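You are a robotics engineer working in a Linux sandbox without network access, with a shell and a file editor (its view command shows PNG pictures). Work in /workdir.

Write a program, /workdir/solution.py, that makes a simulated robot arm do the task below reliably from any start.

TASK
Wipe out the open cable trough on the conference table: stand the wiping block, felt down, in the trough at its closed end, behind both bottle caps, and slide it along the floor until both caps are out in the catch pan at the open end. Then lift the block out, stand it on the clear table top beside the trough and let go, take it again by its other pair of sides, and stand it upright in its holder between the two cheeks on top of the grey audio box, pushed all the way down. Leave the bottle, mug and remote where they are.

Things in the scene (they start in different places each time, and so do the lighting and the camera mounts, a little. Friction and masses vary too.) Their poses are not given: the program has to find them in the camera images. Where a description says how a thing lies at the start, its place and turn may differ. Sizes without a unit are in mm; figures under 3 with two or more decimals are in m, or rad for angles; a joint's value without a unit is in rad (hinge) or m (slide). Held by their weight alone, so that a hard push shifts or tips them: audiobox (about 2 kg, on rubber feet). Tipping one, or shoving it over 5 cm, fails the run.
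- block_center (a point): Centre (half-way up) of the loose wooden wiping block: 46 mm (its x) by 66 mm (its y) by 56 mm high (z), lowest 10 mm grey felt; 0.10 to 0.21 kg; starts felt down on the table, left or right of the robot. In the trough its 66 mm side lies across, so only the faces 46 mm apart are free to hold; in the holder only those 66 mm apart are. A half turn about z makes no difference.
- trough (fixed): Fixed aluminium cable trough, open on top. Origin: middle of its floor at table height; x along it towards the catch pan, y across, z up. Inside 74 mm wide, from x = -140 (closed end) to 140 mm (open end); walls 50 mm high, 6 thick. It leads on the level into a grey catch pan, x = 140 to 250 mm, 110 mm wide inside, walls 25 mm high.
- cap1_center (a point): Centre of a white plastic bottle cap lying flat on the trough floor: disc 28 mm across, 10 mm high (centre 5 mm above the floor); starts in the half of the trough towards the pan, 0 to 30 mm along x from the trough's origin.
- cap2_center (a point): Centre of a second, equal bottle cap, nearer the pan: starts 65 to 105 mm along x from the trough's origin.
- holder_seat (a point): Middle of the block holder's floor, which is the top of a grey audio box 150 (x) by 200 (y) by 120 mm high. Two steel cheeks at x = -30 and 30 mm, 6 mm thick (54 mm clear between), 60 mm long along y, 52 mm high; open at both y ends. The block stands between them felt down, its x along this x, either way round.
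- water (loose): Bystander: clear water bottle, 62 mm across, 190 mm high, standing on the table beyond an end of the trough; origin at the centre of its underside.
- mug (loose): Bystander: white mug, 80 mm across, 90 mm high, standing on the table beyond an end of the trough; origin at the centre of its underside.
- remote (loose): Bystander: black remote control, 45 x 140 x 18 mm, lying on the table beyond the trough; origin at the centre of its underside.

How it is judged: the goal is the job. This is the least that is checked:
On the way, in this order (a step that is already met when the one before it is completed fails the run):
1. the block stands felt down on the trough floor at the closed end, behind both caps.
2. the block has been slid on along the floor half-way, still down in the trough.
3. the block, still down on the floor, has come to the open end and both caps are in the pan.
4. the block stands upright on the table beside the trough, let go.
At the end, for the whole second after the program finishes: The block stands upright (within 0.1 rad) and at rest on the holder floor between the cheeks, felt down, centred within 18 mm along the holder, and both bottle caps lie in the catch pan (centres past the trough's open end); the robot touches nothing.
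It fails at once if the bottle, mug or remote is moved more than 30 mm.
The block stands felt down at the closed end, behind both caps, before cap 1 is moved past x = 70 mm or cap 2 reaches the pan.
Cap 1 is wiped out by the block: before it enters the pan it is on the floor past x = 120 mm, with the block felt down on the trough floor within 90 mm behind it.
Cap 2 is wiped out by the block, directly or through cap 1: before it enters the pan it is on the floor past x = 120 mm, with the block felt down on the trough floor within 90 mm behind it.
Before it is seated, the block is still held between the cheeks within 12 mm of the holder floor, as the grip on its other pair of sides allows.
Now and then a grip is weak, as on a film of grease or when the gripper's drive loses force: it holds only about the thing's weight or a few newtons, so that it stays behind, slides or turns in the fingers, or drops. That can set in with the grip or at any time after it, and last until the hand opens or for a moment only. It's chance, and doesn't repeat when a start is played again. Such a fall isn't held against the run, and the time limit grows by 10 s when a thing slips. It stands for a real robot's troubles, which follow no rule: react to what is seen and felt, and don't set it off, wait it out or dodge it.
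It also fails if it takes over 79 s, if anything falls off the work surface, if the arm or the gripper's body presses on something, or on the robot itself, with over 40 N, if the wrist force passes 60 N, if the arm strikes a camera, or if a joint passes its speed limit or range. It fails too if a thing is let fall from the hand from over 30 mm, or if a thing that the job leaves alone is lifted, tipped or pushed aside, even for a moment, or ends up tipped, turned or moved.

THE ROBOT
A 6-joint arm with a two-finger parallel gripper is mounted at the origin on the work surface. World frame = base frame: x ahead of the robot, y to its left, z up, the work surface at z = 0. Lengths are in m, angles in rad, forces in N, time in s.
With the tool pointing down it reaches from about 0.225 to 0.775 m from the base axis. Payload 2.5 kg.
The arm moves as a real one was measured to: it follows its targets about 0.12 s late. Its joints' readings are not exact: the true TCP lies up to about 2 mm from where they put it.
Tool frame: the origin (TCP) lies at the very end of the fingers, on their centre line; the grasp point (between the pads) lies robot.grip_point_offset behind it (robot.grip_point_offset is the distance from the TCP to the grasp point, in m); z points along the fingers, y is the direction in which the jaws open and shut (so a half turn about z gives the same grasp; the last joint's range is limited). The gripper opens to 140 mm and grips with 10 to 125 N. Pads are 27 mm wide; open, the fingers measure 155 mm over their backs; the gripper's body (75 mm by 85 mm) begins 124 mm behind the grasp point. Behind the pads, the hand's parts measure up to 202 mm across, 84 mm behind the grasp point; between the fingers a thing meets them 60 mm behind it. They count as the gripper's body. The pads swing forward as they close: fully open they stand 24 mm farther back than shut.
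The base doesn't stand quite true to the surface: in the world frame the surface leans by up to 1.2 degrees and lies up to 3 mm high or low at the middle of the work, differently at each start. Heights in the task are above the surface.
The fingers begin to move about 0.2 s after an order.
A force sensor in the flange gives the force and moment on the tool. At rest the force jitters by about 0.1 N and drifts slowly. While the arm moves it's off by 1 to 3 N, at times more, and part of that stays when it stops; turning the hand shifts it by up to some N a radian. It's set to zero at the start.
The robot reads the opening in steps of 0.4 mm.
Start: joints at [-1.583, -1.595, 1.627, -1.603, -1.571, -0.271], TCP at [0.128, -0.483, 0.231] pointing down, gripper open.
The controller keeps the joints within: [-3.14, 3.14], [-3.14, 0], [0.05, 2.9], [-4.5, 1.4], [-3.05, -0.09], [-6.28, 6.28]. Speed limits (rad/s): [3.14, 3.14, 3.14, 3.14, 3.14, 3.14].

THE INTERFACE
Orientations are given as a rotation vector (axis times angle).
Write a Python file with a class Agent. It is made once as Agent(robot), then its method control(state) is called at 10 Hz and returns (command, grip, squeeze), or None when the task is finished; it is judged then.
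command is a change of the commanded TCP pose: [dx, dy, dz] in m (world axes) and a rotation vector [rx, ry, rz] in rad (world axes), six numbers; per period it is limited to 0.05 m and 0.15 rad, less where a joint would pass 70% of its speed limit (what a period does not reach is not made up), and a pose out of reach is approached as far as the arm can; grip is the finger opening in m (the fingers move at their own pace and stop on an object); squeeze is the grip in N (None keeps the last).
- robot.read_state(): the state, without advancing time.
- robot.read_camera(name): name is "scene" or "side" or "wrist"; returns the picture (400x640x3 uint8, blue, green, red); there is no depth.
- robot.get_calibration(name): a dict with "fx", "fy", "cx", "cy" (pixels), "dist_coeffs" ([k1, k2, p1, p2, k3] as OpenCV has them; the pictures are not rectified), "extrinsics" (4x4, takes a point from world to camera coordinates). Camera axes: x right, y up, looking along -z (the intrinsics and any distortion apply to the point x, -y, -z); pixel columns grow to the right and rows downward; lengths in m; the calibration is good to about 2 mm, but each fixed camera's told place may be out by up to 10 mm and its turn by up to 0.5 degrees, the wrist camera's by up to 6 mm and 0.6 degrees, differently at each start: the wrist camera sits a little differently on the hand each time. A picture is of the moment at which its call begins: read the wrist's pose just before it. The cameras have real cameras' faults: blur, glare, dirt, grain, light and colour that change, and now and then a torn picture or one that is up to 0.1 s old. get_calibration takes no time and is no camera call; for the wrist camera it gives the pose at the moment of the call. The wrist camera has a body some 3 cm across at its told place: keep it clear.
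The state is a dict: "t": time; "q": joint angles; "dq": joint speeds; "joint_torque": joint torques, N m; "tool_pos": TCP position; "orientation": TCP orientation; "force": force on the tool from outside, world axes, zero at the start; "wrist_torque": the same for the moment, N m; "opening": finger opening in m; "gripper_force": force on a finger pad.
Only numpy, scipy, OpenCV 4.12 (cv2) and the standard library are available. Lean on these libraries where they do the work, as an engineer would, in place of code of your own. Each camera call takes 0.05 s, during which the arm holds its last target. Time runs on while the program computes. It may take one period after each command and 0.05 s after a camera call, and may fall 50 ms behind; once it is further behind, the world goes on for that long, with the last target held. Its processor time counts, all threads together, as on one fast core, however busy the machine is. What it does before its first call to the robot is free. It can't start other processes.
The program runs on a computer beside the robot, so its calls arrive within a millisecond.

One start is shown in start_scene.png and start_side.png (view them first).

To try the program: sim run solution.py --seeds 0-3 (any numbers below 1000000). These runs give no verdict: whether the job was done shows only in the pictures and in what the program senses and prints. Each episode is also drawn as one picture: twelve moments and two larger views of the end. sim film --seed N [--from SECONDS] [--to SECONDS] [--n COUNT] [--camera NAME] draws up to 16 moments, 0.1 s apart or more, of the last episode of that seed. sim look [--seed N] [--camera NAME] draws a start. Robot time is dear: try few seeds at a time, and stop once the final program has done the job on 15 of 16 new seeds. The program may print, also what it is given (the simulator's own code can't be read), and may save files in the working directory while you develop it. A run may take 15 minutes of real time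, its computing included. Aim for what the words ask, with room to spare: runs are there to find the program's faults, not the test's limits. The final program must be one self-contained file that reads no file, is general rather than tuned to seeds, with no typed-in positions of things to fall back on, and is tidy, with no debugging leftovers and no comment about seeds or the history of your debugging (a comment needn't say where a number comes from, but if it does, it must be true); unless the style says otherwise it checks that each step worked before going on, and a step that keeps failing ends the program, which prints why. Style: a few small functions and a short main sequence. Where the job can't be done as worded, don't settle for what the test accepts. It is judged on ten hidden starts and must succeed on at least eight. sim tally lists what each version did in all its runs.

View /workdir/start_scene.png

View /workdir/start_side.png

```bash
cd /workdir; ls -la; sim --help; sim run --help; sim look --help; sim film --help; nproc; python3 -V
```

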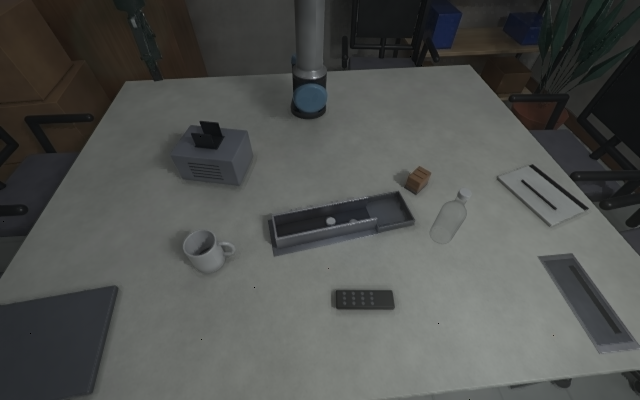

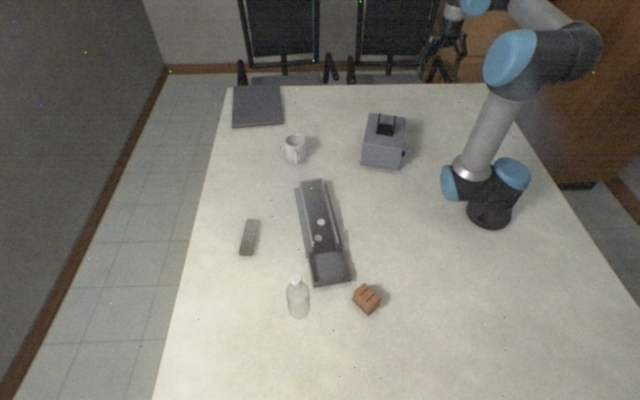

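```text
total 508
drwxr-xr-x  3 agent agent   4096 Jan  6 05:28 .
drwxr-xr-x 23 root  root    4096 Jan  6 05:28 ..
drwxr-xr-x  2 agent agent   4096 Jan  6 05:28 pics
-rw-r--r--  1 agent agent 212052 Jan  1  1970 start_scene.png
-rw-r--r--  1 agent agent 294476 Jan  1  1970 start_side.png
usage: sim [-h] {run,look,film,tally} ...

positional arguments:
  {run,look,film,tally}

options:
  -h, --help            show this help message and exit
usage: sim run [-h] [--seeds SEEDS] [--film] program

positional arguments:
  program

options:
  -h, --help     show this help message and exit
  --seeds SEEDS
  --film
usage: sim look [-h] [--seed SEED] [--camera CAMERA]

options:
  -h, --help       show this help message and exit
  --seed SEED
  --camera CAMERA
usage: sim film [-h] [--seed SEED] [--from START] [--to STOP] [--n N]
                [--camera CAMERA]

options:
  -h, --help       show this help message and exit
  --seed SEED
  --from START
  --to STOP
  --n N
  --camera CAMERA
4
Python 3.13.15
```

```bash
cd /workdir; for s in 0 1 2 3 4 5; do sim look --seed $s; done; sim look --seed 0 --camera wrist; ls -la pics; sim tally
```

```bash
cd /workdir; mkdir -p d; cat > probe.py <<'E'
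import numpy as np, cv2, pickle, os, time
class Agent:
    def __init__(s, robot):
        s.r=robot
        print([a for a in dir(robot) if not a.startswith('_')], robot.grip_point_offset)
        st=robot.read_state(); print(st)
        out={}
        for n in ['scene','side','wrist']:
            c=robot.get_calibration(n); print(n,c)
            out[n]=(c,robot.read_camera(n))
        out['st']=st
        k=len(os.listdir('d'))
        pickle.dump(out,open(f'd/p{k}.pkl','wb'))
    def control(s,st): return None
E
sim run probe.py --seeds 0; ls d
```

```text
picture: /workdir/pics/look_1.png
picture: /workdir/pics/look_2.png
picture: /workdir/pics/look_3.png
picture: /workdir/pics/look_4.png
picture: /workdir/pics/look_5.png
picture: /workdir/pics/look_6.png
picture: /workdir/pics/look_7.png
total 2064
drwxr-xr-x 2 agent agent   4096 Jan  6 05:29 .
drwxr-xr-x 3 agent agent   4096 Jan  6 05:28 ..
-rw-r--r-- 1 agent agent 419657 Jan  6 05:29 look_1.png
-rw-r--r-- 1 agent agent 247003 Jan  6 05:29 look_2.png
-rw-r--r-- 1 agent agent 238897 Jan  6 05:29 look_3.png
-rw-r--r-- 1 agent agent 241501 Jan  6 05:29 look_4.png
-rw-r--r-- 1 agent agent 242533 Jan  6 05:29 look_5.png
-rw-r--r-- 1 agent agent 418195 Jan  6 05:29 look_6.png
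-rw-r--r-- 1 agent agent 280307 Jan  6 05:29 look_7.png
no runs yet
```

```text
seed 0: ran (1.45 s)
  peaks (forces smoothed over 0.04 s; joint_speed as a share of its limit): {'wrist_N': 0.02, 'joint_speed': 0.0}
  printed:
    ['IKError', 'get_calibration', 'grip_point_offset', 'read_camera', 'read_state'] 0.0188
    {'t': 0.0, 'q': array([-1.583316, -1.594512,  1.627224, -1.6035  , -1.5708  , -0.271344]), 'dq': array([ 0.00108022, -0.00090705, -0.00281142, -0.00104039, -0.00210477,
           -0.00046832]), 'joint_torque': array([-1.10127427e-01, -2.20329406e+01, -2.37186855e+01, -2.72117911e+00,
           -1.66043244e-02,  2.52567391e-02]), 'tool_pos': array([ 0.12795755, -0.48334903,  0.23119284]), 'orientation': array([-2.48954186e+00,  1.91618311e+00,  1.24634437e-05]), 'force': array([0., 0., 0.]), 'wrist_torque': array([-2.76109733e-05, -3.88495216e-04,  2.35004796e-04]), 'gripper_force': 0.0, 'opening': 0.139875}
    scene {'fx': 290.55555555555554, 'fy': 290.55555555555554, 'cx': 319.77777777777777, 'cy': 199.77777777777777, 'dist_coeffs': array([0., 0., 0., 0., 0.]), 'extrinsics': array([[ 0.14559526,  0.98917777,  0.0181482 , -0.0941063 ],
           [-0.77850702,  0.10322875,  0.61908856,  0.40644778],
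           [ 0.61051522, -0.10426486,  0.78511146, -1.23419562],
           [ 0.        ,  0.        ,  0.        ,  1.        ]])}
    side {'fx': 352.43333333333334, 'fy': 352.43333333333334, 'cx': 319.5, 'cy': 199.5, 'dist_coeffs': array([-0.05,  0.06,  0.  ,  0.  ,  0.  ]), 'extrinsics': array([[-0.99962492,  0.02045179,  0.01821387,  0.61040042],
           [-0.0042818 , -0.7736019 ,  0.63365745, -0.06170764],
           [ 0.02704972,  0.63334179,  0.77339931, -1.22498057],
           [ 0.        ,  0.        ,  0.        ,  1.        ]])}
    wrist {'fx': 393.48, 'fy': 393.06, 'cx': 321.21, 'cy': 202.27, 'dist_coeffs': array([-0.0554 ,  0.05924, -0.00071,  0.001  , -0.01984]), 'extrinsics': array([[-9.66786690e-01, -2.55584062e-01, -5.32028502e-04,
            -8.85634545e-03],
           [ 2.50041503e-01, -9.45385820e-01, -2.09104994e-01,
            -4.61141294e-01],
           [ 5.29409315e-02, -2.02292954e-01,  9.77893051e-01,
            -5.64765940e-01],
           [ 0.00000000e+00,  0.00000000e+00,  0.00000000e+00,
             1.00000000e+00]])}
1 run
p0.pkl
```

```bash
cd /workdir; python3 -c "
import cv2,numpy as np
a=[cv2.imread(f'pics/look_{i}.png') for i in range(1,8)]
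print([x.shape for x in a])
cv2.imwrite('m.png',np.vstack([np.hstack(a[i:i+2]) for i in (0,2,4)]))"
```

View /workdir/m.png

View /workdir/pics/look_7.png

```text
[(400, 640, 3), (400, 640, 3), (400, 640, 3), (400, 640, 3), (400, 640, 3), (400, 640, 3), (400, 640, 3)]
```

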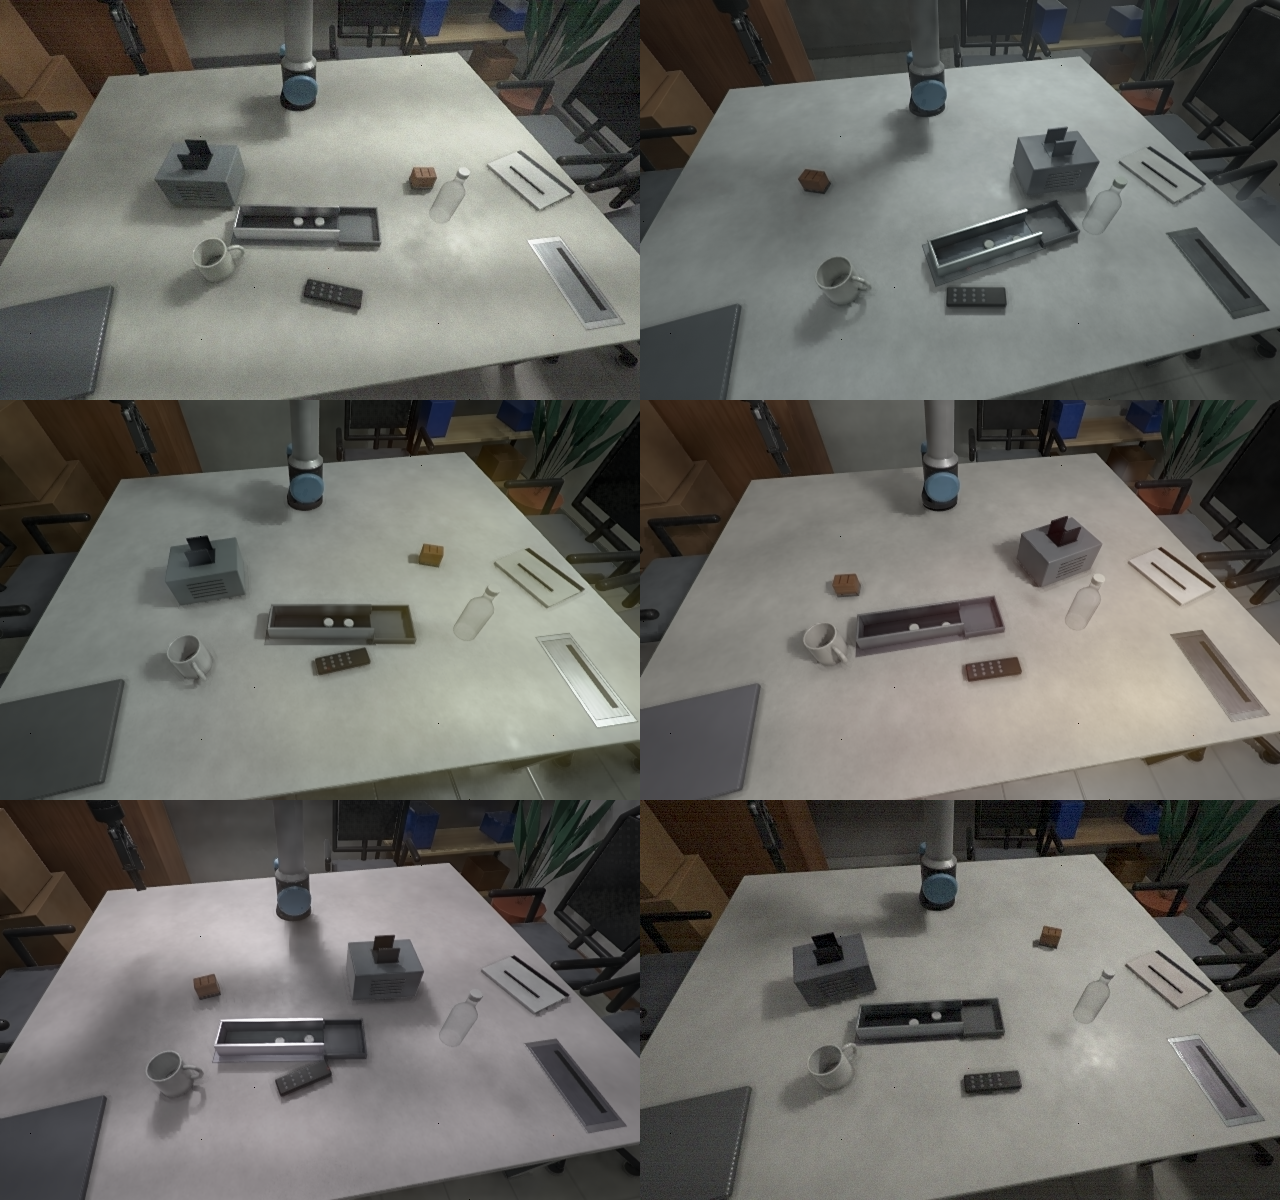

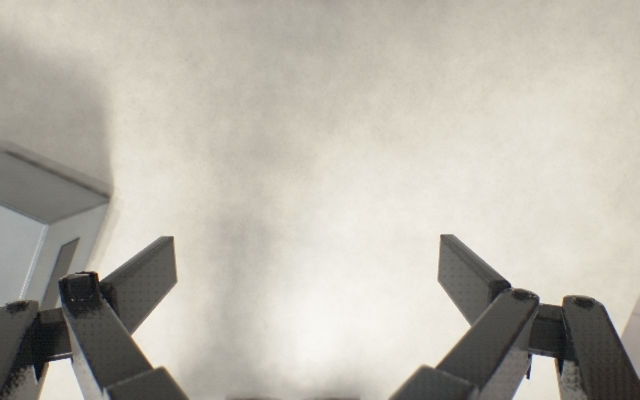

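```bash
cd /workdir; cat > t.py <<'E'
import pickle,numpy as np,cv2
from scipy.spatial.transform import Rotation as R
np.set_printoptions(precision=4,suppress=True)
o=pickle.load(open('d/p0.pkl','rb'));st=o['st']
T=np.eye(4);T[:3,:3]=R.from_rotvec(st['orientation']).as_matrix();T[:3,3]=st['tool_pos']
print(T)
print(np.linalg.inv(T)@np.linalg.inv(o['wrist'][0]['extrinsics']))
ims=[]
for n in ['scene','side']:
    c,im=o[n];print(np.linalg.inv(c['extrinsics'])[:3,3])
    X,Y=np.meshgrid(np.arange(0,1,.002),np.arange(-.7,.7,.002),indexing='ij')
    P=np.stack([X,Y,0*X,1+0*X],-1).reshape(-1,4)@c['extrinsics'].T
    P=P[:,:3]*[1,-1,-1]
    K=np.array([[c['fx'],0,c['cx']],[0,c['fy'],c['cy']],[0,0,1]])
    uv=cv2.projectPoints(P,np.zeros(3),np.zeros(3),K,c['dist_coeffs'])[0].reshape(*X.shape,2).astype('f4')
    ims.append(cv2.remap(im,uv,None,cv2.INTER_LINEAR))
cv2.imwrite('m.png',np.hstack(ims))
E
python3 t.py
```

View /workdir/m.png

```text
[[ 0.2559 -0.9667 -0.      0.128 ]
 [-0.9667 -0.2559  0.     -0.4833]
 [-0.      0.     -1.      0.2312]
 [ 0.      0.      0.      1.    ]]
[[-0.0004  0.9779  0.2091  0.069 ]
 [ 1.      0.0003  0.0006  0.0093]
 [ 0.0005  0.2091 -0.9779 -0.2247]
 [ 0.      0.      0.      1.    ]]
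[ 1.0836 -0.0776  0.7191]
[0.643  0.7156 0.9754]
```

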